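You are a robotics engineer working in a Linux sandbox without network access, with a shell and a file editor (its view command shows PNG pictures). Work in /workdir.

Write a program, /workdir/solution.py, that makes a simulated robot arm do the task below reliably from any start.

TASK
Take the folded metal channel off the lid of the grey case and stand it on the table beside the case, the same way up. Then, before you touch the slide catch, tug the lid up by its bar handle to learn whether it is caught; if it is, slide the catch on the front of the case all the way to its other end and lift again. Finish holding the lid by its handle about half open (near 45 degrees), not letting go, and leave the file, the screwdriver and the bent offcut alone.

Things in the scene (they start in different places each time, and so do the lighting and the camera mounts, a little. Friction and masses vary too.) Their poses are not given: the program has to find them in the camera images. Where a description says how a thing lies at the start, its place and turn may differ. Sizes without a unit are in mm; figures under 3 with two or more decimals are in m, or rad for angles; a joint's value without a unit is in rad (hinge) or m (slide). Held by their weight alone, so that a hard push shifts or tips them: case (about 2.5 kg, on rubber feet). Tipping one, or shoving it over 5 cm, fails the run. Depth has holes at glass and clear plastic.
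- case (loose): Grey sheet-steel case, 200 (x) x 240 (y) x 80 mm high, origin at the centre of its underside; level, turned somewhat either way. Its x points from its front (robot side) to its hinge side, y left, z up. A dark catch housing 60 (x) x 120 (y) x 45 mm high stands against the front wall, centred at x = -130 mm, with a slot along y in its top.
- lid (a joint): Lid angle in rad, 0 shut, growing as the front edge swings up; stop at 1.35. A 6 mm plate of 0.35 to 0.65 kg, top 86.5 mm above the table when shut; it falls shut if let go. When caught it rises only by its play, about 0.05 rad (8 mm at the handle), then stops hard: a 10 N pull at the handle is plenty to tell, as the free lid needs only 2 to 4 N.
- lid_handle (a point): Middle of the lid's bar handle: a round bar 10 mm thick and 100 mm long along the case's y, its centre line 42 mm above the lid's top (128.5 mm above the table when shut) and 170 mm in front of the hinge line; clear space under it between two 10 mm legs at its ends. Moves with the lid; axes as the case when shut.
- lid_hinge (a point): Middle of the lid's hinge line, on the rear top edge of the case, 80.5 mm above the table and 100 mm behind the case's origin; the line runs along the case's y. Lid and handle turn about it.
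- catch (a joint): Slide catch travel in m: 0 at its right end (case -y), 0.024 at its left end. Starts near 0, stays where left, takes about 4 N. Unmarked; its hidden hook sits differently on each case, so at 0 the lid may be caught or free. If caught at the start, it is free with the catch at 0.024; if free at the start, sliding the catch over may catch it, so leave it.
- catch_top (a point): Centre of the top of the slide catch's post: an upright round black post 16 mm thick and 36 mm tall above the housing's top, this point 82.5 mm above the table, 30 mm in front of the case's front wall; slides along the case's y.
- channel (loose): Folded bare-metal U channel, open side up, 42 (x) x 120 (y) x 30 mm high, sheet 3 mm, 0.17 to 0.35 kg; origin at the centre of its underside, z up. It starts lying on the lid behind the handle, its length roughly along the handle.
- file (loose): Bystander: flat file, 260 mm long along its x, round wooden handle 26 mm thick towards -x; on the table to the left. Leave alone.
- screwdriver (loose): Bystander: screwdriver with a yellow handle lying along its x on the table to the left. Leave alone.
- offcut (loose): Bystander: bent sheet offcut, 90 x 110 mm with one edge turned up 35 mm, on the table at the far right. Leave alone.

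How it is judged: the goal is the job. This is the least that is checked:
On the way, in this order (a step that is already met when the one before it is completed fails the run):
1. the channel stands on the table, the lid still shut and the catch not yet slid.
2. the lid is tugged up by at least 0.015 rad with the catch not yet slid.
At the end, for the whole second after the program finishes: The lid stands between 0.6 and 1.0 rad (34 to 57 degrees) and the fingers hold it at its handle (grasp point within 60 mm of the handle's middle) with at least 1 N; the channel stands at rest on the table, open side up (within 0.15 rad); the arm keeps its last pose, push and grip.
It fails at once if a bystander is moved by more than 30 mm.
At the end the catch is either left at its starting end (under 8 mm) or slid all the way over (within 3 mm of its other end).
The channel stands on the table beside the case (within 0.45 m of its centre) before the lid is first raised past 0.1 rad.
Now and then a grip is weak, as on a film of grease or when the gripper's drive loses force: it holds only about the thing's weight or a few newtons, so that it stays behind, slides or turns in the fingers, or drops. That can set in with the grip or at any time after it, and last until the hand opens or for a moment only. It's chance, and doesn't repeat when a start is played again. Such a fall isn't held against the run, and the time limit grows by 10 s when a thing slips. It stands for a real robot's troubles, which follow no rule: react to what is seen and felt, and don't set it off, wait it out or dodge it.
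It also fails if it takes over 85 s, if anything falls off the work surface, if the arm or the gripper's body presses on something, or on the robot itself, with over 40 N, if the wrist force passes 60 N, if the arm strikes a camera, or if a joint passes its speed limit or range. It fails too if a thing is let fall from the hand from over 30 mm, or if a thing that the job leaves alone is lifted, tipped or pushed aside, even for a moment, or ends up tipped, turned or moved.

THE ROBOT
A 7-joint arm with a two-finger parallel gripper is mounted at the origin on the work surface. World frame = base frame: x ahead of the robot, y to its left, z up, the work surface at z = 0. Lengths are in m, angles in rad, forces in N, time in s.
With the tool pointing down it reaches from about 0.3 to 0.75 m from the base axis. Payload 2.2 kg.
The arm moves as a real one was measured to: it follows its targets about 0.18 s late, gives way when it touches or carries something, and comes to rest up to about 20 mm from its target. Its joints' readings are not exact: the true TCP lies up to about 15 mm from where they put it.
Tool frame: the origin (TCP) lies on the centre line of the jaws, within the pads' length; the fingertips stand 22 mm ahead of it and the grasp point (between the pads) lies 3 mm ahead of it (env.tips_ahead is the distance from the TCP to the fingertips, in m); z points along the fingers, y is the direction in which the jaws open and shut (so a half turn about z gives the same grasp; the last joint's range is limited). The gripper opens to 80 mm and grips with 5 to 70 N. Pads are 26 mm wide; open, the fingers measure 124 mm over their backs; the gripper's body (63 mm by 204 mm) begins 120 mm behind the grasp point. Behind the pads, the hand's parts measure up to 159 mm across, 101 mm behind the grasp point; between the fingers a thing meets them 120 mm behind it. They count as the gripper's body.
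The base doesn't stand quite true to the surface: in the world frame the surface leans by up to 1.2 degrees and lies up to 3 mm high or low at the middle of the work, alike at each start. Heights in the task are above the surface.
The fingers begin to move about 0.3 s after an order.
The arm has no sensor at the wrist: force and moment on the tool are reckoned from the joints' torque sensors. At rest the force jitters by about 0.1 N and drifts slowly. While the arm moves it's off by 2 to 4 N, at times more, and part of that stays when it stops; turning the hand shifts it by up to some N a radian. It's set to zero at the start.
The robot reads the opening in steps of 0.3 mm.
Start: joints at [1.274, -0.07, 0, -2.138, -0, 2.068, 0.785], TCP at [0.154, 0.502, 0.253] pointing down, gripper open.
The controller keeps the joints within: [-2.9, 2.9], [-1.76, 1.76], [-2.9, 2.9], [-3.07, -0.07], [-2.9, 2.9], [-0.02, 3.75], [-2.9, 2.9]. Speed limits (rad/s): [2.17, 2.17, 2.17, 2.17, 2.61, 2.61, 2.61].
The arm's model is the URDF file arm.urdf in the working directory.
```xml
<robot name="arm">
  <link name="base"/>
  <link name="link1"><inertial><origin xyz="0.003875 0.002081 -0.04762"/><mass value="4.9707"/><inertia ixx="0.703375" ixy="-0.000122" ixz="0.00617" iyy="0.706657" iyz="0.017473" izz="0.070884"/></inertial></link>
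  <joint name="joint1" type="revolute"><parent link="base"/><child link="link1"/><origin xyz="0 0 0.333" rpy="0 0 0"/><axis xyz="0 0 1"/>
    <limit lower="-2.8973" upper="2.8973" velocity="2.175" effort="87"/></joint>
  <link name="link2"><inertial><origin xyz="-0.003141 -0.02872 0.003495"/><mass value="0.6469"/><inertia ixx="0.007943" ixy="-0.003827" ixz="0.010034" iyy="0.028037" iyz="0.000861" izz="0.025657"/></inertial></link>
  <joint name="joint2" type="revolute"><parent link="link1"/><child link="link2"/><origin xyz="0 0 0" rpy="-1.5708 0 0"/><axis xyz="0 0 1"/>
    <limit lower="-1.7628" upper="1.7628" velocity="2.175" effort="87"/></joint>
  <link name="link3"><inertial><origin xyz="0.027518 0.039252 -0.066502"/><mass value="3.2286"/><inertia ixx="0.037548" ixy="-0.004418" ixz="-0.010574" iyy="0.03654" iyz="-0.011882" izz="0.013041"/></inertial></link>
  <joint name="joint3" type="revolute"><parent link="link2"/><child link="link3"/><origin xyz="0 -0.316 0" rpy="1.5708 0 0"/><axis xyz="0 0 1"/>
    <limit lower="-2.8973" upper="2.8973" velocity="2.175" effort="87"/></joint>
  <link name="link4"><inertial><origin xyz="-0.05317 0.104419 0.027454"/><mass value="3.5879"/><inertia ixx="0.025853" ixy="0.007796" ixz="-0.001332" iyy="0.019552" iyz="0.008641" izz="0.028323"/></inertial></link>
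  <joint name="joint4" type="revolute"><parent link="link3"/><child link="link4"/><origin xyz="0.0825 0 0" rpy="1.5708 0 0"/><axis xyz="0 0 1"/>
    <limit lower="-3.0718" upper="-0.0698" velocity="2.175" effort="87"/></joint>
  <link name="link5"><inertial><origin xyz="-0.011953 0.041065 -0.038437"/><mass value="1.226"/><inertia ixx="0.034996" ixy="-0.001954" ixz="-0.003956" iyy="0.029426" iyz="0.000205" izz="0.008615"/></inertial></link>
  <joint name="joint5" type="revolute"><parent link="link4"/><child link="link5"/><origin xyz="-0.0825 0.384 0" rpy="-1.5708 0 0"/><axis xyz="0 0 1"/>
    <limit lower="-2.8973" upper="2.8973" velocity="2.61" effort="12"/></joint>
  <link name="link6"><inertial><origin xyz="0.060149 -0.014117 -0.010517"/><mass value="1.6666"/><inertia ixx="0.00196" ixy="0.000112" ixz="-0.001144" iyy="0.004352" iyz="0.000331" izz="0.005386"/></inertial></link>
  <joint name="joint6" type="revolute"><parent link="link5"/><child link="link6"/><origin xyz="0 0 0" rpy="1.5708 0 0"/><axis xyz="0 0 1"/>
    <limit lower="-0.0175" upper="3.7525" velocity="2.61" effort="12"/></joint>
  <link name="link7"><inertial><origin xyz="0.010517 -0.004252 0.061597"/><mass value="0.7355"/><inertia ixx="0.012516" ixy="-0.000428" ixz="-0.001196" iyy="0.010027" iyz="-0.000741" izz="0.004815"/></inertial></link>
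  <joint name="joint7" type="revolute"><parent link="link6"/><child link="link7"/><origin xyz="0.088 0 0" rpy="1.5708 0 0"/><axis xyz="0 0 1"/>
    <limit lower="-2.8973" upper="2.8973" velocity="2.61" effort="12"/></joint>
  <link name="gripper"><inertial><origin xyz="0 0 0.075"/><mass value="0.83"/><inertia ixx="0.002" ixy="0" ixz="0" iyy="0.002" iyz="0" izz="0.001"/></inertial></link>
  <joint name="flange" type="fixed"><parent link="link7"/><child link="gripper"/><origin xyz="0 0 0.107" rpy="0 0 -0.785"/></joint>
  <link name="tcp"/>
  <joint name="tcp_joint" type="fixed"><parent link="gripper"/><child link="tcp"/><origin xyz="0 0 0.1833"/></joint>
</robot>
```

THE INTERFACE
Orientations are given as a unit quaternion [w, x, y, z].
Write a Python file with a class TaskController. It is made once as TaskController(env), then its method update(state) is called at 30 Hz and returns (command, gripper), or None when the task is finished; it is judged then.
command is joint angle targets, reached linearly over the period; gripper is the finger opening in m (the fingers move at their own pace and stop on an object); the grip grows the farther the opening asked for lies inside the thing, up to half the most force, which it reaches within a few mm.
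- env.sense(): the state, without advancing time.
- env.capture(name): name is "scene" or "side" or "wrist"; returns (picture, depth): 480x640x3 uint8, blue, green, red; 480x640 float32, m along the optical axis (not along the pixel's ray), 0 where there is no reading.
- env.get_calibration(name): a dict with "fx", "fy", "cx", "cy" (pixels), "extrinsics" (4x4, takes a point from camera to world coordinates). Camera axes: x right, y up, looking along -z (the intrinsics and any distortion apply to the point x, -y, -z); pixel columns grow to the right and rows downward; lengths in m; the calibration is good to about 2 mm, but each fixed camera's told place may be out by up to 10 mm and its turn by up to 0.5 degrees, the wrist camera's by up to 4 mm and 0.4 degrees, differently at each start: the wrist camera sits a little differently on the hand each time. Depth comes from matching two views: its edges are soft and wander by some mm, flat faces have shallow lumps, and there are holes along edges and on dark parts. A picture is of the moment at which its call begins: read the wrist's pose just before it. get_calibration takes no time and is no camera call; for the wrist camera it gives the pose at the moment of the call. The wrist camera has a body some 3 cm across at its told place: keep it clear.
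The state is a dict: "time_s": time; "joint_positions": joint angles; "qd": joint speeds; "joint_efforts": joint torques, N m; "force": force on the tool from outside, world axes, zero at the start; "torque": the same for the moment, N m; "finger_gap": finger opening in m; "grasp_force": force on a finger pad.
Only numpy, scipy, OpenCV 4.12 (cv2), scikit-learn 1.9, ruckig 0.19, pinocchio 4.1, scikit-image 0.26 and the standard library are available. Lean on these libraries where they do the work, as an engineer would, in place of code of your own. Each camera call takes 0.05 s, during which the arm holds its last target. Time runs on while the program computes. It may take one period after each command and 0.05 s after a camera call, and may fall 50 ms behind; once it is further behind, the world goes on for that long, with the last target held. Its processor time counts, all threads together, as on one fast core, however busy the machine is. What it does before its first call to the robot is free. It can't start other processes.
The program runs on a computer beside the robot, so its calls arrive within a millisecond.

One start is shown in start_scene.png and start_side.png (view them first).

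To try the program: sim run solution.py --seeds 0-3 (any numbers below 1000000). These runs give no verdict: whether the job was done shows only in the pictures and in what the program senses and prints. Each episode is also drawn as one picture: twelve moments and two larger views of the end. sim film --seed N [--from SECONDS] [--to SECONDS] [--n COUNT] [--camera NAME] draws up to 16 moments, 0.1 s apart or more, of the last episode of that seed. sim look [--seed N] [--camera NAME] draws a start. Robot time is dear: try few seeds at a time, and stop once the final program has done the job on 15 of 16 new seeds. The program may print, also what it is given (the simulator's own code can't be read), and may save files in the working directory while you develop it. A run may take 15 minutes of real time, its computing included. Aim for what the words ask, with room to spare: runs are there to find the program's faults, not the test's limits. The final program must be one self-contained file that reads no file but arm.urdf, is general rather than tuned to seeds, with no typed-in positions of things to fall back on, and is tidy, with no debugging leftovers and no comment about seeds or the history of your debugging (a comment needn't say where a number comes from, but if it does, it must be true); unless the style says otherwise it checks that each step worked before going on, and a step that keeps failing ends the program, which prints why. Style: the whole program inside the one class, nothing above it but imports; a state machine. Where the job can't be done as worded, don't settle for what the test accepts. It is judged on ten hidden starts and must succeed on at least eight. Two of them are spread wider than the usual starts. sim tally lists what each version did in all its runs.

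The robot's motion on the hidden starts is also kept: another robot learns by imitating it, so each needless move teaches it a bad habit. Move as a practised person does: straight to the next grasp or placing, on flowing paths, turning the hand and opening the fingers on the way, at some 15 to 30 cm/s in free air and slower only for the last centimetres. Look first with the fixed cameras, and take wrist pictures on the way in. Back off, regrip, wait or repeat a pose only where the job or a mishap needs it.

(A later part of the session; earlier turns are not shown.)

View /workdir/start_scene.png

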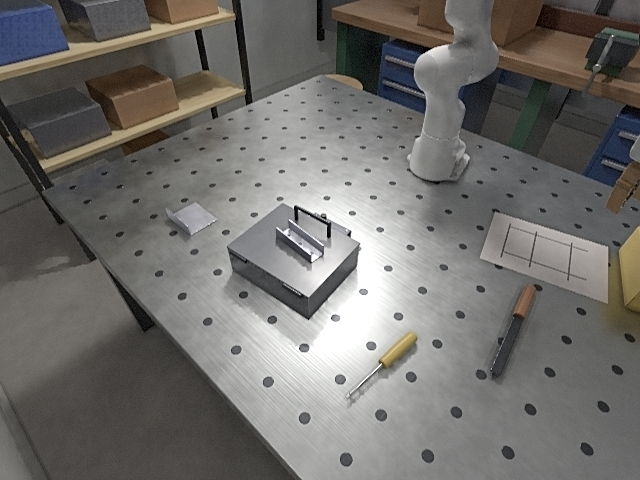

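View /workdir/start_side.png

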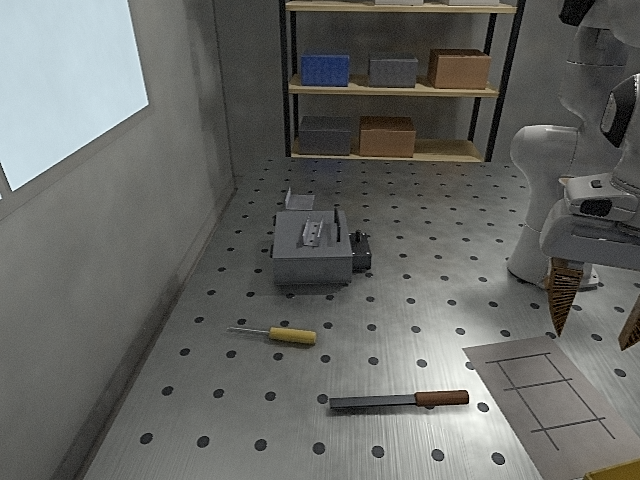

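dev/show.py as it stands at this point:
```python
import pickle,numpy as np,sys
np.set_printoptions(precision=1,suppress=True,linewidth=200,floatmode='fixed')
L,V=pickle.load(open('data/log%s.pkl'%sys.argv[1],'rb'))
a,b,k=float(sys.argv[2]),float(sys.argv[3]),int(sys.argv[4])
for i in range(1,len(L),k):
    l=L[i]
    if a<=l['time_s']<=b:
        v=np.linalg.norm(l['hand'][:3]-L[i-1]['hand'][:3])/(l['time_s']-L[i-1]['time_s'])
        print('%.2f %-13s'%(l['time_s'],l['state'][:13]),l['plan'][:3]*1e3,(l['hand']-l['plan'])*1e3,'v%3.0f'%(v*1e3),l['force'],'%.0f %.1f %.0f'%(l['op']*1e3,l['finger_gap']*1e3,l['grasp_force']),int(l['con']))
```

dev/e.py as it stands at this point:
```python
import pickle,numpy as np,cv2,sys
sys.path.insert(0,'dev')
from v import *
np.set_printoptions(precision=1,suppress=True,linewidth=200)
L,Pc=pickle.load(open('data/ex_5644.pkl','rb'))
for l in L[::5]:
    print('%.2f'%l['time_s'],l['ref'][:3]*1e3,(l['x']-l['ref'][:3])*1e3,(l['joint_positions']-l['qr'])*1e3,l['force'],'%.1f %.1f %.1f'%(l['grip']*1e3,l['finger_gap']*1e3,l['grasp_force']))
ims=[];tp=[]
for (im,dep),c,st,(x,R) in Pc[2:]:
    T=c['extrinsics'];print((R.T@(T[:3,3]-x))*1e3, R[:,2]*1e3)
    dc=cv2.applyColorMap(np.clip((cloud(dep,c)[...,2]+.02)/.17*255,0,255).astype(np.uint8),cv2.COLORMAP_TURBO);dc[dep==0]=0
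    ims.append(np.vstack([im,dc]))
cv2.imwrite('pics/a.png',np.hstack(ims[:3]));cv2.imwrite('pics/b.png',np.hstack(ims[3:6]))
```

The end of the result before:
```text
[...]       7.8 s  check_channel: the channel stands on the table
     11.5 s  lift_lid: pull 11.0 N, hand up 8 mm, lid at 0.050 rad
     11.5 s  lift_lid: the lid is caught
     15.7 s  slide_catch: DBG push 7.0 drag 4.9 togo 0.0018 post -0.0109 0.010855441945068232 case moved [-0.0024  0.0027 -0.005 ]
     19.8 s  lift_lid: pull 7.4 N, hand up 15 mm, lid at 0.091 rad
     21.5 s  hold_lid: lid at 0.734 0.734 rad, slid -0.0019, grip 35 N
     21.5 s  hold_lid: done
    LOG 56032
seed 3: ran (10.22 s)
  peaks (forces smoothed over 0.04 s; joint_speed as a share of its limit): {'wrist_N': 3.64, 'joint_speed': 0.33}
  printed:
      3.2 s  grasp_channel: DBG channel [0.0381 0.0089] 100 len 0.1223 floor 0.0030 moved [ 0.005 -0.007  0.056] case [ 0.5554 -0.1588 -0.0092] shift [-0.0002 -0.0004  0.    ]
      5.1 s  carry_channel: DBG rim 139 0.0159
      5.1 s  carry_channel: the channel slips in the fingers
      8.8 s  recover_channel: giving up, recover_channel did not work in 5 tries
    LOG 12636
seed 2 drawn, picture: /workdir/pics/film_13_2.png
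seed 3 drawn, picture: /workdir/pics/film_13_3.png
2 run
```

```bash
cd /workdir; python dev/show.py 12636 3.8 8 2; python dev/show.py 56032 2.2 22 4; cat > dev/vw.py <<'E'
import pickle,numpy as np,cv2,sys
L,V=pickle.load(open('data/log%s.pkl'%sys.argv[1],'rb'));o=[]
for t,s,v,c,tb,ch in V[int(sys.argv[2]):][:12]:
    im=cv2.applyColorMap(np.clip((v.points[...,2]+.02)/.17*255,0,255).astype(np.uint8),cv2.COLORMAP_TURBO);im[~v.valid]=0
    cv2.putText(im,'%.1f %s'%(t,s),(3,230),0,.5,(255,255,255));o.append(im)
while len(o)%4:o.append(o[0]*0)
cv2.imwrite('pics/a.png',np.vstack([np.hstack(o[i:i+4]) for i in range(0,len(o),4)]))
E
python dev/vw.py 12636 1
```

View /workdir/pics/a.png

View /workdir/pics/film_13_3.png

```text
3.83 grasp_channel [ 593.6 -150.2  156.1] [-0.6 -0.3  8.7 -0.1] v100 [-1.0  0.3 -0.6] 68 68.2 0 0
3.90 grasp_channel [ 593.6 -150.2  149.5] [-0.8 -0.3  8.9 -0.1] v 96 [-0.7 -0.2 -0.4] 68 68.0 0 0
3.97 grasp_channel [ 593.6 -150.2  142.8] [-0.9 -0.3  9.3 -0.0] v 94 [-0.6  1.2 -0.4] 68 68.0 0 0
4.03 grasp_channel [ 593.6 -150.2  136.2] [-0.8 -0.3  9.5 -0.0] v 94 [-1.9 -0.4  0.0] 68 68.0 0 0
4.10 grasp_channel [ 593.6 -150.2  130.8] [-0.7 -0.3  8.7 -0.0] v 94 [-1.2 -0.4  0.9] 68 68.0 0 0
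4.17 grasp_channel [ 593.6 -150.2  127.9] [-0.6 -0.4  5.8 -0.0] v 84 [-0.3  0.5 -0.6] 0 68.0 0 0
4.23 grasp_channel [ 593.6 -150.2  127.1] [-0.3 -0.4  2.3 -0.0] v 55 [-1.2 -0.3 -0.8] 0 68.0 0 0
4.30 grasp_channel [ 593.6 -150.2  127.1] [-0.1 -0.5  0.5 -0.0] v 19 [-1.0 -0.3 -0.5] 0 68.0 0 0
4.37 grasp_channel [ 593.6 -150.2  127.1] [-0.2 -0.4  0.3 -0.0] v  0 [-1.8 -0.6  0.2] 0 68.0 0 0
4.43 grasp_channel [ 593.6 -150.2  127.1] [-0.2 -0.4  0.3 -0.0] v  1 [-2.0 -0.5 -0.2] 0 68.0 0 0
4.50 grasp_channel [ 593.6 -150.2  127.1] [-0.2 -0.4  0.3 -0.0] v  0 [-2.2 -0.5  0.0] 0 64.6 0 0
4.57 grasp_channel [ 593.6 -150.2  127.1] [-0.2 -0.5  0.3 -0.1] v  0 [-2.1 -0.6  0.1] 0 58.7 0 0
4.63 grasp_channel [ 593.6 -150.2  127.1] [-0.2 -0.4  0.3 -0.0] v  0 [-1.8 -0.2  0.4] 0 52.2 0 0
4.70 grasp_channel [ 593.6 -150.2  127.1] [-0.2 -0.5  0.3 -0.1] v  0 [-2.0 -0.1  0.3] 0 45.7 0 1
4.77 carry_channel [ 593.6 -150.2  127.1] [-0.2 -0.4  0.3 -0.0] v  0 [-2.2 -0.0  0.1] 0 39.8 35 0
4.83 carry_channel [ 593.6 -150.2  127.9] [-0.2 -0.4 -0.5 -0.0] v  0 [-2.1  0.1 -0.0] 0 39.8 35 0
4.90 carry_channel [ 593.6 -150.2  130.9] [-0.2 -0.4 -3.5 -0.0] v  2 [-1.8 -0.0 -1.5] 0 39.8 35 0
4.97 carry_channel [ 593.6 -150.2  137.3] [-0.2 -0.4 -9.4 -0.0] v 11 [-2.2  0.1 -3.8] 0 40.0 20 0
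5.03 carry_channel [ 593.6 -150.2  146.4] [ -0.2  -0.4 -15.7  -0.0] v 55 [-0.5 -0.4 -5.2] 0 40.3 17 0
5.10 carry_channel [ 593.6 -150.2  156.9] [ -0.2  -0.4 -19.9  -0.1] v108 [-0.7 -0.6 -4.7] 0 39.8 17 0
5.22 carry_channel [ 593.6 -150.2  156.7] [ 0.3 -0.6 -2.2 -0.0] v158 [-0.4 -0.3 -3.2] 0 26.2 0 0
5.28 carry_channel [ 593.6 -150.2  155.0] [ 0.9 -0.7 10.1 -0.0] v144 [-0.1  0.1  0.9] 0 13.0 0 0
5.35 carry_channel [ 593.6 -150.2  151.2] [ 1.8 -0.9 17.5 -0.0] v 20 [-0.8 -0.4  0.5] 0 3.4 0 0
5.42 carry_channel [ 593.6 -150.2  146.5] [ 1.0 -0.7 18.1 -0.0] v 83 [-0.4 -0.8  0.5] 0 0.8 0 0
5.48 carry_channel [ 593.6 -150.2  141.9] [-0.0 -0.5 14.7 -0.0] v131 [-0.9 -1.0  0.3] 0 0.6 0 0
5.55 carry_channel [ 593.6 -150.2  137.2] [-0.8 -0.3 10.1 -0.0] v140 [-0.4 -0.1  0.0] 0 0.6 0 0
5.62 carry_channel [ 593.6 -150.2  132.6] [-1.2 -0.2  5.8 -0.0] v130 [-0.3 -0.6 -1.4] 0 0.6 0 0
5.68 carry_channel [ 593.6 -150.2  128.9] [-1.3 -0.1  1.8 -0.0] v112 [-1.1 -0.8 -0.4] 0 0.6 0 0
5.75 carry_channel [ 593.6 -150.2  127.3] [-1.2 -0.2 -2.6 -0.0] v 82 [-0.5 -0.6 -0.7] 0 0.6 0 0
5.82 carry_channel [ 593.6 -150.2  127.1] [-0.8 -0.3 -5.7 -0.0] v 37 [-0.0 -0.3 -0.8] 0 0.6 0 0
5.88 carry_channel [ 593.6 -150.2  127.1] [-0.6 -0.3 -6.2 -0.0] v  1 [-1.1 -0.2 -1.0] 0 0.6 0 0
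5.95 carry_channel [ 593.6 -150.2  127.1] [-0.5 -0.3 -5.9 -0.0] v  3 [-0.9 -0.3 -1.0] 0 0.6 0 0
6.02 carry_channel [ 593.6 -150.2  127.1] [-0.5 -0.3 -5.8 -0.0] v  2 [-0.8  0.2 -0.8] 68 0.6 0 0
6.08 carry_channel [ 593.6 -150.2  127.1] [-0.4 -0.4 -5.5 -0.0] v  4 [-0.9  0.6 -1.0] 68 0.6 0 0
6.15 carry_channel [ 593.6 -150.2  127.1] [-0.3 -0.4 -5.1 -0.0] v  7 [-0.9  0.8 -0.6] 68 0.6 0 0
6.22 carry_channel [ 593.6 -150.2  127.1] [-0.1 -0.5 -4.5 -0.0] v 10 [-1.2  0.2 -0.9] 68 0.6 0 0
6.28 carry_channel [ 593.6 -150.2  127.1] [ 0.2 -0.5 -3.8 -0.0] v 12 [-0.5 -0.3 -0.6] 68 0.6 0 0
6.35 carry_channel [ 593.6 -150.2  127.1] [ 0.4 -0.6 -3.0  0.0] v 13 [-0.9  0.3 -1.4] 68 3.9 0 0
6.42 recover_chann [ 593.6 -150.2  127.1] [ 0.6 -0.6 -2.4  0.0] v  8 [-1.0  0.0 -1.1] 80 9.6 0 0
6.48 recover_chann [ 593.6 -150.2  127.9] [ 0.7 -0.5 -3.0  0.2] v  2 [-0.7 -0.1 -3.1] 80 16.1 17 0
6.55 recover_chann [ 593.6 -150.2  130.9] [ 0.7 -0.5 -5.9  0.3] v  4 [-1.1  0.1 -3.6] 80 19.2 30 0
6.62 recover_chann [ 593.6 -150.2  137.3] [  0.3  -0.3 -10.8   0.4] v 32 [-0.2  0.4 -3.9] 80 19.2 30 0
6.68 recover_chann [ 593.6 -150.2  146.4] [ -0.2  -0.1 -15.4   0.5] v 82 [-1.9 -0.6 -5.6] 80 19.2 30 0
6.75 recover_chann [ 593.6 -150.2  156.9] [ -0.5  -0.0 -17.9   0.5] v132 [-0.4 -0.2 -5.3] 80 19.2 30 0
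6.82 recover_chann [ 593.6 -150.2  167.6] [ -0.8   0.1 -18.2   0.6] v162 [-1.0 -0.5 -4.7] 80 19.2 30 0
6.88 recover_chann [ 593.6 -150.2  178.2] [ -1.1   0.2 -17.4   0.5] v173 [-0.5  0.4 -4.4] 80 19.2 30 0
6.95 recover_chann [ 593.6 -150.2  188.9] [ -1.3   0.2 -16.6   0.5] v173 [-1.0 -0.9 -4.7] 80 19.2 30 0
7.02 recover_chann [ 593.6 -150.2  199.5] [ -1.4   0.2 -15.7   0.5] v171 [-1.1 -1.1 -4.1] 80 19.2 30 0
7.08 recover_chann [ 593.6 -150.2  209.1] [ -1.5   0.3 -14.0   0.6] v167 [-1.0 -0.7 -4.0] 80 19.2 30 0
7.15 recover_chann [ 593.6 -150.2  216.1] [ -1.6   0.3 -10.6   0.6] v153 [-0.4  0.3 -4.1] 80 19.2 30 0
7.22 recover_chann [ 593.6 -150.2  219.8] [-1.8  0.3 -5.7  0.5] v119 [-0.1  0.2 -4.1] 80 19.2 30 0
7.28 recover_chann [ 593.6 -150.2  221.0] [-1.8  0.4 -1.4  0.6] v 70 [-1.4 -0.9 -3.3] 80 19.2 30 0
7.35 recover_chann [ 593.6 -150.2  221.1] [-1.7  0.3  0.9  0.6] v 25 [-1.6 -0.3 -4.1] 80 19.2 30 0
7.42 recover_chann [ 593.6 -150.2  221.1] [-1.6  0.3  1.1  0.6] v  0 [-2.0 -0.1 -5.2] 80 19.2 30 0
7.48 recover_chann [ 593.6 -150.2  221.1] [-1.6  0.3  1.1  0.6] v  0 [-1.6 -0.5 -5.0] 80 19.2 30 0
7.65 recover_chann [ 593.6 -150.2  220.9] [-1.6  0.3  1.3  0.6] v  0 [-1.1 -0.7 -4.5] 80 19.2 30 0
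7.72 recover_chann [ 593.6 -150.2  220.7] [-1.6  0.3  1.5  0.6] v  0 [-1.1 -0.5 -4.2] 80 19.2 30 0
7.78 recover_chann [ 593.6 -150.2  220.7] [-1.6  0.3  1.5  0.6] v  0 [-1.2 -0.3 -4.6] 80 19.2 30 0
7.85 recover_chann [ 593.6 -150.2  220.7] [-1.6  0.3  1.5  0.6] v  0 [-1.1 -0.3 -4.5] 80 19.2 30 0
7.92 recover_chann [ 593.6 -150.2  220.7] [-1.6  0.3  1.5  0.6] v  0 [-0.9 -0.4 -4.5] 80 19.2 30 0
2.32 survey        [520.3  99.1 253.2] [-19.5  20.9   0.7  32.7] v281 [-1.4 -0.7  0.5] 80 80.1 0 0
2.45 survey        [545.4  71.5 253.5] [-19.1  20.9   0.7  32.5] v282 [-1.4 -0.1 -0.5] 80 80.1 0 0
2.58 grasp_channel [569.9  44.6 253.5] [-18.2  20.2   0.9  31.2] v282 [-2.0 -0.9 -0.6] 80 80.1 0 0
2.72 grasp_channel [588.6  24.1 247.3] [-13.1  14.5   6.5  22.4] v245 [-0.2 -1.8  1.8] 80 80.1 0 0
2.90 grasp_channel [598.9  12.6 221.3] [-4.3  3.1 17.1  2.0] v171 [-0.5 -1.3  0.5] 68 80.1 0 0
3.03 grasp_channel [601.6   7.1 196.2] [ -1.9   3.2  21.9 -26.4] v176 [-0.9 -1.8  1.2] 68 80.1 0 0
3.17 grasp_channel [605.0  -0.6 175.4] [ -1.9   4.9  16.2 -31.6] v210 [-1.7 -1.0 -0.2] 68 80.1 0 0
3.30 grasp_channel [605.9  -2.7 161.5] [-0.3  0.5  9.5 -2.1] v131 [-1.0 -2.1  1.0] 68 71.1 0 0
3.43 grasp_channel [605.9  -2.7 148.2] [-0.5 -0.5  8.6  3.9] v101 [-1.2 -1.7  0.5] 68 68.2 0 0
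3.57 grasp_channel [605.9  -2.7 134.9] [-0.7 -0.6  9.2  3.9] v 94 [-0.9 -0.9  1.2] 68 68.0 0 0
3.70 grasp_channel [605.9  -2.7 124.8] [-0.6 -0.6  7.0  3.9] v 89 [-1.0 -1.2  0.7] 0 68.0 0 0
3.83 grasp_channel [605.9  -2.7 123.1] [-0.1 -0.6  1.0  3.8] v 31 [-1.8 -0.8  0.8] 0 68.0 0 0
3.97 grasp_channel [605.9  -2.7 123.1] [-0.1 -0.5  0.4  3.9] v  0 [-1.1 -1.4  1.3] 0 68.0 0 0
4.10 grasp_channel [605.9  -2.7 123.1] [-0.1 -0.5  0.4  3.9] v  0 [-0.2 -1.7  1.9] 0 58.7 0 0
4.23 grasp_channel [605.9  -2.7 123.1] [-0.1 -0.6  0.4  3.9] v  0 [-2.1  0.3  2.2] 0 45.7 1 1
4.37 carry_channel [605.9  -2.7 124.0] [-0.1 -0.5 -0.4  3.9] v  0 [ 0.3 -1.8  2.1] 0 40.0 35 0
4.50 carry_channel [605.9  -2.7 133.4] [-0.2 -0.5 -9.4  4.0] v  8 [ 0.1 -0.7 -2.5] 0 40.0 35 0
4.63 carry_channel [605.9  -2.7 153.0] [ -1.0  -0.5 -21.7   3.9] v 92 [-0.6 -1.5 -5.1] 0 40.0 35 0
4.82 carry_channel [605.8  -2.4 178.8] [ -1.0  -0.7 -21.2   4.0] v158 [-0.3 -1.1 -3.1] 0 40.0 35 0
4.95 carry_channel [604.7   3.8 184.8] [-0.1 -6.2 -9.9  2.1] v108 [-0.6 -2.9 -3.3] 0 40.0 35 0
5.08 carry_channel [601.1  23.4 184.7] [  2.2 -15.9  -2.3  -3.1] v118 [ 0.1 -3.9 -3.6] 0 40.0 35 0
5.22 carry_channel [595.3  55.7 184.2] [  4.1 -24.5   0.4  -4.6] v220 [-0.8 -4.7 -2.9] 0 40.0 35 0
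5.35 carry_channel [588.6  92.4 183.7] [  4.3 -26.4   1.0  -5.3] v282 [-2.4 -2.3 -2.4] 0 40.0 35 0
5.48 carry_channel [581.9 129.1 183.1] [  4.2 -25.9   0.5  -5.0] v283 [-0.9 -2.2 -3.2] 0 40.0 35 0
5.62 carry_channel [575.4 164.9 182.6] [  3.2 -25.3   0.7  -4.0] v276 [-1.0 -2.8 -2.7] 0 40.0 35 0
5.75 carry_channel [570.5 192.1 180.2] [  1.6 -18.6   2.5  -3.6] v239 [-2.0 -1.4 -3.6] 0 40.0 35 0
5.88 carry_channel [568.1 205.4 167.2] [-0.1 -8.2 11.3 -3.1] v154 [-1.2 -0.8 -1.6] 0 40.0 35 0
6.02 carry_channel [567.7 207.6 141.7] [-0.3 -0.2 20.7 -1.7] v165 [-1.2 -0.6 -1.8] 0 40.0 35 0
6.15 carry_channel [567.7 207.6 112.4] [ 0.7  0.9 22.5 -1.0] v224 [-0.4 -1.2 -2.2] 0 40.0 35 0
6.28 carry_channel [567.7 207.6  83.2] [ 1.3  1.1 21.2 -1.0] v229 [-1.2 -1.7 -2.6] 0 40.0 35 0
6.42 carry_channel [567.7 207.6  58.6] [ 1.5  1.2 16.3 -1.0] v212 [-1.3 -0.6 -3.3] 0 40.0 35 0
6.55 carry_channel [567.7 207.6  46.1] [ 1.7  1.3  6.8 -1.0] v128 [-1.2 -1.6 -3.8] 0 40.0 35 0
6.68 carry_channel [567.7 207.6  39.7] [ 1.5  1.2  3.3 -1.0] v 53 [-0.6 -1.9 -3.2] 0 40.0 35 1
6.82 carry_channel [567.7 207.6  34.3] [ 1.2  1.1  3.9 -1.0] v 31 [-0.4 -1.4 -1.7] 0 40.0 35 1
6.95 carry_channel [567.7 207.6  33.7] [ 1.8  1.3  2.9 -1.1] v  7 [-2.2 -1.1  2.3] 68 40.0 35 1
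7.08 carry_channel [567.7 207.6  34.5] [ 1.9  1.3  2.2 -1.1] v  0 [-1.6 -1.4 -2.0] 68 40.0 35 1
7.22 carry_channel [567.7 207.6  34.5] [ 1.9  1.3  2.2 -1.1] v  2 [-1.5 -1.1  0.2] 68 41.2 9 1
7.35 check_channel [567.7 207.6  34.7] [ 2.0  1.4  2.2 -1.1] v  1 [-2.0 -1.1  0.5] 68 52.5 0 0
7.48 check_channel [567.7 207.6  41.1] [ 2.7  1.6 -2.7 -1.0] v 29 [-2.7 -1.0 -1.7] 68 65.1 0 0
7.62 check_channel [567.7 207.6  61.0] [  4.1   2.1 -11.9  -1.0] v116 [-1.3 -2.2 -2.0] 68 68.0 0 0
7.75 check_channel [567.7 207.6  93.8] [  3.3   1.8 -21.2  -1.0] v212 [-0.4 -1.5 -2.6] 68 68.0 0 0
7.93 grasp_handle  [567.7 207.6 145.0] [  0.5   0.8 -26.0  -1.0] v254 [-1.2 -2.0 -0.5] 68 68.0 0 0
8.07 grasp_handle  [567.5 206.8 178.2] [ -1.2   1.0 -24.1  -5.0] v269 [-1.7 -1.1  0.0] 36 68.0 0 0
8.20 grasp_handle  [566.1 197.5 198.3] [ -0.5   7.5 -12.7 -40.4] v209 [-0.4  0.3 -0.5] 36 68.0 0 0
8.33 grasp_handle  [562.6 174.3 204.1] [  1.6  16.7  -1.0 -91.5] v168 [-0.2  0.3  0.7] 36 66.8 0 0
8.47 grasp_handle  [557.3 139.9 202.8] [   3.3   24.0    3.7 -126.9] v242 [-1.1  0.2  0.1] 36 55.6 0 0
8.60 grasp_handle  [551.7 103.0 201.1] [   4.1   24.8    2.8 -126.4] v283 [ 0.3 -0.3  0.3] 36 42.3 0 0
8.73 grasp_handle  [546.1  66.1 199.4] [   4.1   24.8    1.4 -122.4] v279 [ 0.5  0.4 -0.8] 36 36.4 0 0
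8.87 grasp_handle  [540.5  29.6 197.8] [   3.8   25.2    0.5 -120.4] v273 [0.5 1.1 0.3] 36 36.1 0 0
9.00 grasp_handle  [535.9  -0.6 196.4] [  2.6  20.5  -0.0 -93.0] v254 [ 0.0 -0.3 -0.8] 36 36.1 0 0
9.18 grasp_handle  [532.5 -19.3 195.3] [  0.5   6.2  -0.3 -25.0] v122 [-0.1 -0.5 -0.5] 36 36.1 0 0
9.32 grasp_handle  [531.2 -19.3 189.1] [-0.6 -0.1  4.8  4.1] v 26 [-0.0  0.2  0.8] 36 36.1 0 0
9.45 grasp_handle  [531.2 -19.3 176.2] [-1.5  0.1 10.0  4.6] v 81 [-0.0 -0.7  2.1] 36 36.1 0 0
9.58 grasp_handle  [531.2 -19.3 162.9] [-1.0  0.1 10.6  4.6] v 99 [0.5 1.1 0.7] 36 36.1 0 0
9.72 grasp_handle  [531.2 -19.3 149.6] [-0.5  0.1 10.5  4.6] v102 [0.9 0.3 1.6] 36 36.1 0 0
9.85 grasp_handle  [531.2 -19.3 138.9] [-0.1  0.1  7.5  4.6] v 99 [ 0.3  0.0 -0.3] 0 36.1 0 0
9.98 grasp_handle  [531.2 -19.3 136.9] [0.4 0.0 0.7 4.6] v 40 [ 0.8 -0.7 -0.2] 0 36.1 0 0
10.12 grasp_handle  [531.2 -19.3 136.9] [ 0.5  0.0 -0.4  4.6] v  0 [0.7 0.0 0.2] 0 36.1 0 0
10.25 grasp_handle  [531.2 -19.3 136.9] [ 0.5  0.0 -0.3  4.6] v  0 [ 0.6 -0.2  0.4] 0 29.9 0 0
10.38 grasp_handle  [531.2 -19.3 136.9] [ 0.5  0.0 -0.3  4.6] v  0 [0.7 0.1 0.1] 0 16.9 0 0
10.52 lift_lid      [531.2 -19.3 136.9] [-1.6 -0.0 -0.9  4.3] v  3 [-1.6 -0.9 -0.0] 0 6.5 35 1
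10.65 lift_lid      [531.9 -19.3 139.2] [-2.2 -0.1 -3.1  4.3] v  2 [-1.0 -0.9 -1.7] 0 6.5 35 1
10.78 lift_lid      [532.9 -19.2 142.4] [-3.2 -0.2 -6.3  4.2] v  1 [ 0.1 -0.9 -4.4] 0 6.5 35 1
10.92 lift_lid      [533.9 -19.1 145.6] [-4.1 -0.3 -9.0  4.0] v  7 [ 0.5 -1.3 -5.5] 0 6.5 35 1
11.05 lift_lid      [535.0 -19.0 148.8] [ -4.7  -0.4 -10.6   3.8] v 15 [ 0.3 -0.4 -5.5] 0 6.5 35 1
11.18 lift_lid      [536.2 -18.9 151.9] [ -5.2  -0.5 -11.5   3.6] v 18 [-0.2  0.9 -5.3] 0 6.5 35 1
11.32 lift_lid      [537.4 -18.8 155.0] [ -5.7  -0.6 -12.3   3.5] v 18 [-1.1  0.3 -4.8] 0 6.5 35 1
11.45 lift_lid      [538.6 -18.7 158.1] [ -6.5  -0.7 -13.7   3.3] v  3 [  0.2   0.5 -10.8] 0 6.5 35 1
11.63 lift_lid      [538.6 -18.7 158.1] [ -6.4  -0.7 -13.6   3.1] v  2 [  0.6   0.7 -12.7] 0 6.5 35 1
11.77 lift_lid      [535.7 -19.0 150.6] [-3.8 -0.4 -7.1  3.1] v  9 [ 0.9  0.0 -3.9] 0 6.5 35 1
11.90 lift_lid      [532.2 -19.2 140.3] [-1.6 -0.1 -0.9  3.0] v 48 [ 0.7 -1.0 -2.4] 0 6.5 35 1
12.03 lift_lid      [531.2 -19.3 136.9] [-1.6 -0.1 -0.9  2.9] v  3 [-0.4 -1.1  1.6] 36 6.5 35 1
12.17 lift_lid      [531.2 -19.3 136.9] [-1.5 -0.1 -0.9  2.9] v  0 [-1.6 -0.7  2.3] 36 6.5 35 1
12.30 lift_lid      [531.2 -19.3 136.9] [-1.5 -0.1 -0.8  2.8] v  1 [ 1.0 -0.3  1.2] 36 10.2 0 1
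12.43 slide_catch   [531.2 -19.3 137.7] [-1.5 -0.1 -1.7  2.9] v  0 [ 1.7 -0.3  0.6] 36 22.3 0 0
12.57 slide_catch   [531.2 -19.3 147.0] [-0.8 -0.1 -9.1  2.9] v 36 [ 0.2 -0.2 -1.5] 36 34.1 0 0
12.70 slide_catch   [531.2 -19.3 164.6] [  1.4  -0.2 -14.7   2.9] v120 [-0.4 -0.6 -1.8] 36 35.8 0 0
12.83 slide_catch   [529.7 -20.6 179.1] [  2.7   1.1 -11.1   2.9] v136 [-0.7 -0.6  0.4] 0 36.1 0 0
12.97 slide_catch   [520.1 -28.7 182.8] [ 8.5  7.1 -1.7 -1.2] v 89 [ 1.4  1.9 -0.0] 0 36.1 0 0
13.10 slide_catch   [504.2 -41.9 182.7] [ 12.5  10.9   1.5 -13.8] v147 [1.7 0.6 0.2] 0 32.7 0 0
13.23 slide_catch   [488.1 -55.4 182.6] [ 11.7  10.5   1.4 -16.3] v167 [ 0.5  0.8 -0.3] 0 20.3 0 0
13.37 slide_catch   [475.7 -65.7 177.5] [  8.1   7.3   5.8 -13.8] v144 [0.2 0.1 0.3] 0 7.1 0 0
13.55 slide_catch   [473.4 -65.7 159.7] [-0.6 -0.6 15.6 -7.4] v 85 [0.4 0.1 2.1] 0 0.6 0 0
13.68 slide_catch   [473.1 -65.6 135.0] [-1.5 -0.4 20.0 -6.8] v190 [0.4 0.9 1.1] 0 0.6 0 0
13.82 slide_catch   [473.1 -65.6 118.4] [-0.0 -0.6 11.7 -6.8] v166 [ 0.5 -0.1  0.2] 0 0.6 0 0
13.95 slide_catch   [473.1 -65.6 105.0] [ 0.5 -0.7  8.3 -6.8] v110 [0.2 0.5 0.8] 0 0.6 0 0
14.08 slide_catch   [473.1 -65.6  92.6] [ 0.4 -0.7  7.2 -6.8] v 97 [0.7 0.3 0.9] 0 0.6 0 0
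14.22 slide_catch   [473.1 -64.8  87.8] [ 0.8 -1.6  1.6 -6.8] v 58 [ 0.5  1.0 -0.9] 0 0.6 0 1
14.35 slide_catch   [472.7 -59.9  87.7] [ 1.5 -4.2 -0.5 -2.1] v 35 [-0.0 -1.2  0.1] 0 0.6 0 1
14.48 slide_catch   [472.2 -54.6  87.6] [ 1.6 -3.4 -0.9  4.3] v 47 [ 1.2 -1.2  0.0] 0 0.6 0 1
14.62 slide_catch   [471.8 -49.3  87.5] [ 1.6 -4.6 -1.0  4.7] v 11 [ 1.3 -3.5 -0.6] 0 0.6 2 1
14.75 slide_catch   [471.3 -44.0  87.5] [ 2.0 -9.1 -1.0  2.1] v 11 [ 1.3 -4.5 -1.0] 0 0.6 2 1
14.88 slide_catch   [470.9 -38.7  87.4] [  2.2 -10.8  -0.9   0.9] v 35 [ 0.7 -5.2 -0.0] 0 0.6 2 1
15.02 slide_catch   [470.5 -33.3  87.3] [  2.2 -10.5  -0.9   1.0] v 45 [-0.1 -5.2 -0.2] 0 0.6 2 1
15.15 slide_catch   [470.0 -28.0  87.2] [ 2.2 -9.9 -0.8  1.3] v 43 [-0.3 -5.2  0.2] 0 0.6 2 1
15.28 slide_catch   [469.9 -26.7  87.2] [ 1.9 -5.9 -0.8  2.1] v 36 [ 0.1 -3.9 -0.4] 0 0.6 2 1
15.42 slide_catch   [469.7 -24.3  87.2] [ 2.1 -7.8 -0.8  2.8] v  1 [ 0.8 -5.1  0.4] 0 0.6 3 1
15.55 slide_catch   [469.5 -21.9  87.2] [  2.3 -10.1  -0.8   0.8] v  1 [ 0.0 -6.1  1.3] 0 0.6 3 1
15.73 slide_catch   [469.4 -21.0  87.2] [  2.4 -11.0  -0.8  -1.3] v  1 [-0.4 -8.0  1.6] 0 0.6 4 1
15.87 slide_catch   [469.2 -26.6  87.3] [ 2.6 -5.7 -0.9 -0.8] v  6 [-0.1 -2.3  1.3] 0 0.6 2 1
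16.00 grasp_handle  [468.8 -36.1  87.8] [ 2.9  2.8 -1.4  1.3] v 11 [0.1 0.8 1.4] 0 0.6 0 0
16.13 grasp_handle  [468.7 -39.4  94.3] [ 3.3  3.1 -7.1  4.0] v 30 [-0.2  0.5 -1.6] 0 0.6 0 0
16.27 grasp_handle  [468.7 -39.4 112.2] [  3.9   2.1 -15.6   3.7] v106 [ 1.3 -0.3 -3.3] 0 0.6 0 0
16.40 grasp_handle  [468.7 -39.4 133.5] [  1.4   2.3 -17.4   3.7] v163 [ 1.2  0.0 -1.7] 0 0.6 0 0
16.53 grasp_handle  [468.7 -39.4 154.8] [ -1.0   2.4 -16.5   3.3] v169 [ 0.1  0.4 -1.4] 0 0.6 0 0
16.67 grasp_handle  [470.5 -38.7 176.0] [ -3.9   1.1 -15.5   2.0] v165 [ 0.6 -0.1 -2.0] 36 0.6 0 0
16.80 grasp_handle  [482.3 -34.2 191.8] [-12.6  -3.4 -10.4   2.6] v153 [-1.2  0.5 -1.3] 36 0.6 0 0
16.93 grasp_handle  [502.4 -26.4 196.0] [-18.7  -8.4  -1.2   2.8] v156 [-1.8 -0.5  0.8] 36 3.9 0 0
17.07 grasp_handle  [524.0 -18.1 196.2] [-18.6 -10.0   1.8   1.5] v176 [ 0.1 -0.3 -0.0] 36 16.1 0 0
17.25 grasp_handle  [529.3 -18.3 194.3] [-3.1 -1.5  2.9 -0.9] v 71 [ 0.3 -0.6 -0.1] 36 33.6 0 0
17.38 grasp_handle  [531.0 -19.4 183.7] [-1.0 -0.1  8.4 -1.5] v 61 [0.1 0.0 1.3] 36 35.8 0 0
17.52 grasp_handle  [531.0 -19.4 170.4] [-0.3  0.0 10.2 -0.9] v 96 [0.6 0.2 0.5] 36 36.1 0 0
17.65 grasp_handle  [531.0 -19.4 157.0] [-0.0  0.1 10.3 -0.8] v100 [0.7 0.9 0.8] 36 36.1 0 0
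17.78 grasp_handle  [531.0 -19.4 144.1] [ 0.0  0.1  9.9 -0.7] v101 [-1.1  0.6  1.2] 36 36.1 0 0
17.92 grasp_handle  [531.0 -19.4 137.4] [ 0.2  0.1  4.3 -0.7] v 79 [ 0.9 -0.2 -0.5] 0 36.1 0 0
18.05 grasp_handle  [531.0 -19.4 137.0] [ 0.4  0.1  0.0 -0.7] v 10 [ 1.3 -0.2  0.8] 0 36.1 0 0
18.18 grasp_handle  [531.0 -19.4 137.0] [ 0.4  0.1  0.0 -0.7] v  0 [1.0 0.6 1.9] 0 35.0 0 0
18.32 grasp_handle  [531.0 -19.4 137.0] [ 0.4  0.1 -0.0 -0.7] v  0 [1.0 1.0 2.1] 0 23.7 0 0
18.45 grasp_handle  [531.0 -19.4 137.0] [ 0.1  0.1 -0.1 -0.7] v  9 [-4.9 -0.1  4.9] 0 10.4 4 1
18.58 lift_lid      [531.3 -19.4 137.8] [-1.6  0.0 -1.2 -0.8] v  0 [-0.8 -0.1  1.2] 0 6.5 35 1
18.72 lift_lid      [532.2 -19.3 140.9] [-2.5 -0.1 -4.3 -0.8] v  1 [ 0.3 -0.4 -1.8] 0 6.5 35 1
18.85 lift_lid      [533.2 -19.2 144.1] [-3.5 -0.1 -7.4 -0.8] v  1 [ 1.4 -0.2 -4.4] 0 6.5 35 1
18.98 lift_lid      [534.3 -19.1 147.3] [-4.3 -0.2 -9.8 -0.9] v 10 [ 0.3  0.7 -4.7] 0 6.5 35 1
19.12 lift_lid      [535.4 -19.0 150.4] [ -4.9  -0.3 -11.0  -0.9] v 17 [-1.0  0.9 -5.7] 0 6.5 35 1
19.25 lift_lid      [536.6 -18.9 153.6] [ -5.3  -0.4 -11.8  -0.8] v 18 [-0.5  0.8 -5.3] 0 6.5 35 1
19.38 lift_lid      [537.8 -18.8 156.7] [ -5.8  -0.5 -12.6  -0.6] v 18 [-0.0  0.1 -6.1] 0 6.5 35 1
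19.52 lift_lid      [539.1 -18.7 159.8] [ -6.3  -0.5 -13.4  -0.5] v 19 [-1.2  0.6 -6.0] 0 6.5 35 1
19.65 lift_lid      [540.5 -18.6 162.8] [ -6.8  -0.6 -14.0  -0.4] v 20 [-2.4  0.8 -5.6] 0 6.5 35 1
19.78 lift_lid      [541.9 -18.5 165.8] [ -7.3  -0.7 -14.5  -0.2] v 20 [-1.4  0.2 -5.4] 0 6.5 35 1
19.97 lift_lid      [545.0 -18.2 171.6] [ -9.0  -0.8 -16.8  -0.0] v 20 [-1.7  1.5 -6.9] 0 6.5 35 1
20.10 lift_lid      [552.9 -17.6 183.7] [-14.5  -1.3 -23.2   0.4] v 71 [-5.1  0.5 -6.1] 0 6.5 35 1
20.23 lift_lid      [563.8 -16.7 198.0] [-18.7  -1.7 -23.6   1.7] v136 [-3.4  0.5 -5.3] 0 6.5 35 1
20.37 lift_lid      [575.7 -15.7 211.6] [-20.7  -2.0 -20.8   3.6] v144 [-4.5 -0.4 -5.0] 0 6.5 35 1
20.50 lift_lid      [588.4 -14.7 224.2] [-22.0  -2.2 -18.3   5.5] v142 [-4.9  0.2 -3.4] 0 6.5 35 1
20.63 lift_lid      [602.0 -13.6 235.8] [-22.9  -2.3 -16.2   6.0] v140 [-4.5 -0.2 -2.9] 0 6.5 35 1
20.77 lift_lid      [613.7 -12.6 243.8] [-20.7  -2.1 -12.0   6.2] v134 [-3.2  0.1 -2.3] 0 6.5 35 1
20.90 lift_lid      [617.5 -12.3 245.9] [-13.7  -1.7  -6.5   7.3] v 71 [-3.6  0.4 -1.8] 0 6.5 35 1
21.03 lift_lid      [617.6 -12.3 245.9] [-10.8  -1.4  -4.5   7.9] v  2 [-3.7  1.4 -2.7] 0 6.5 35 1
21.22 hold_lid      [617.6 -12.3 245.9] [-10.9  -1.4  -4.6   7.8] v  0 [-3.9  1.6 -2.3] 0 6.5 35 1
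21.35 hold_lid      [617.6 -12.3 245.9] [-10.8  -1.4  -4.6   7.8] v  0 [-3.9  1.6 -2.4] 0 6.5 35 1
21.48 done          [617.6 -12.3 245.9] [-10.8  -1.4  -4.5   7.8] v  0 [-3.9  1.6 -2.3] 0 6.5 35 1
```

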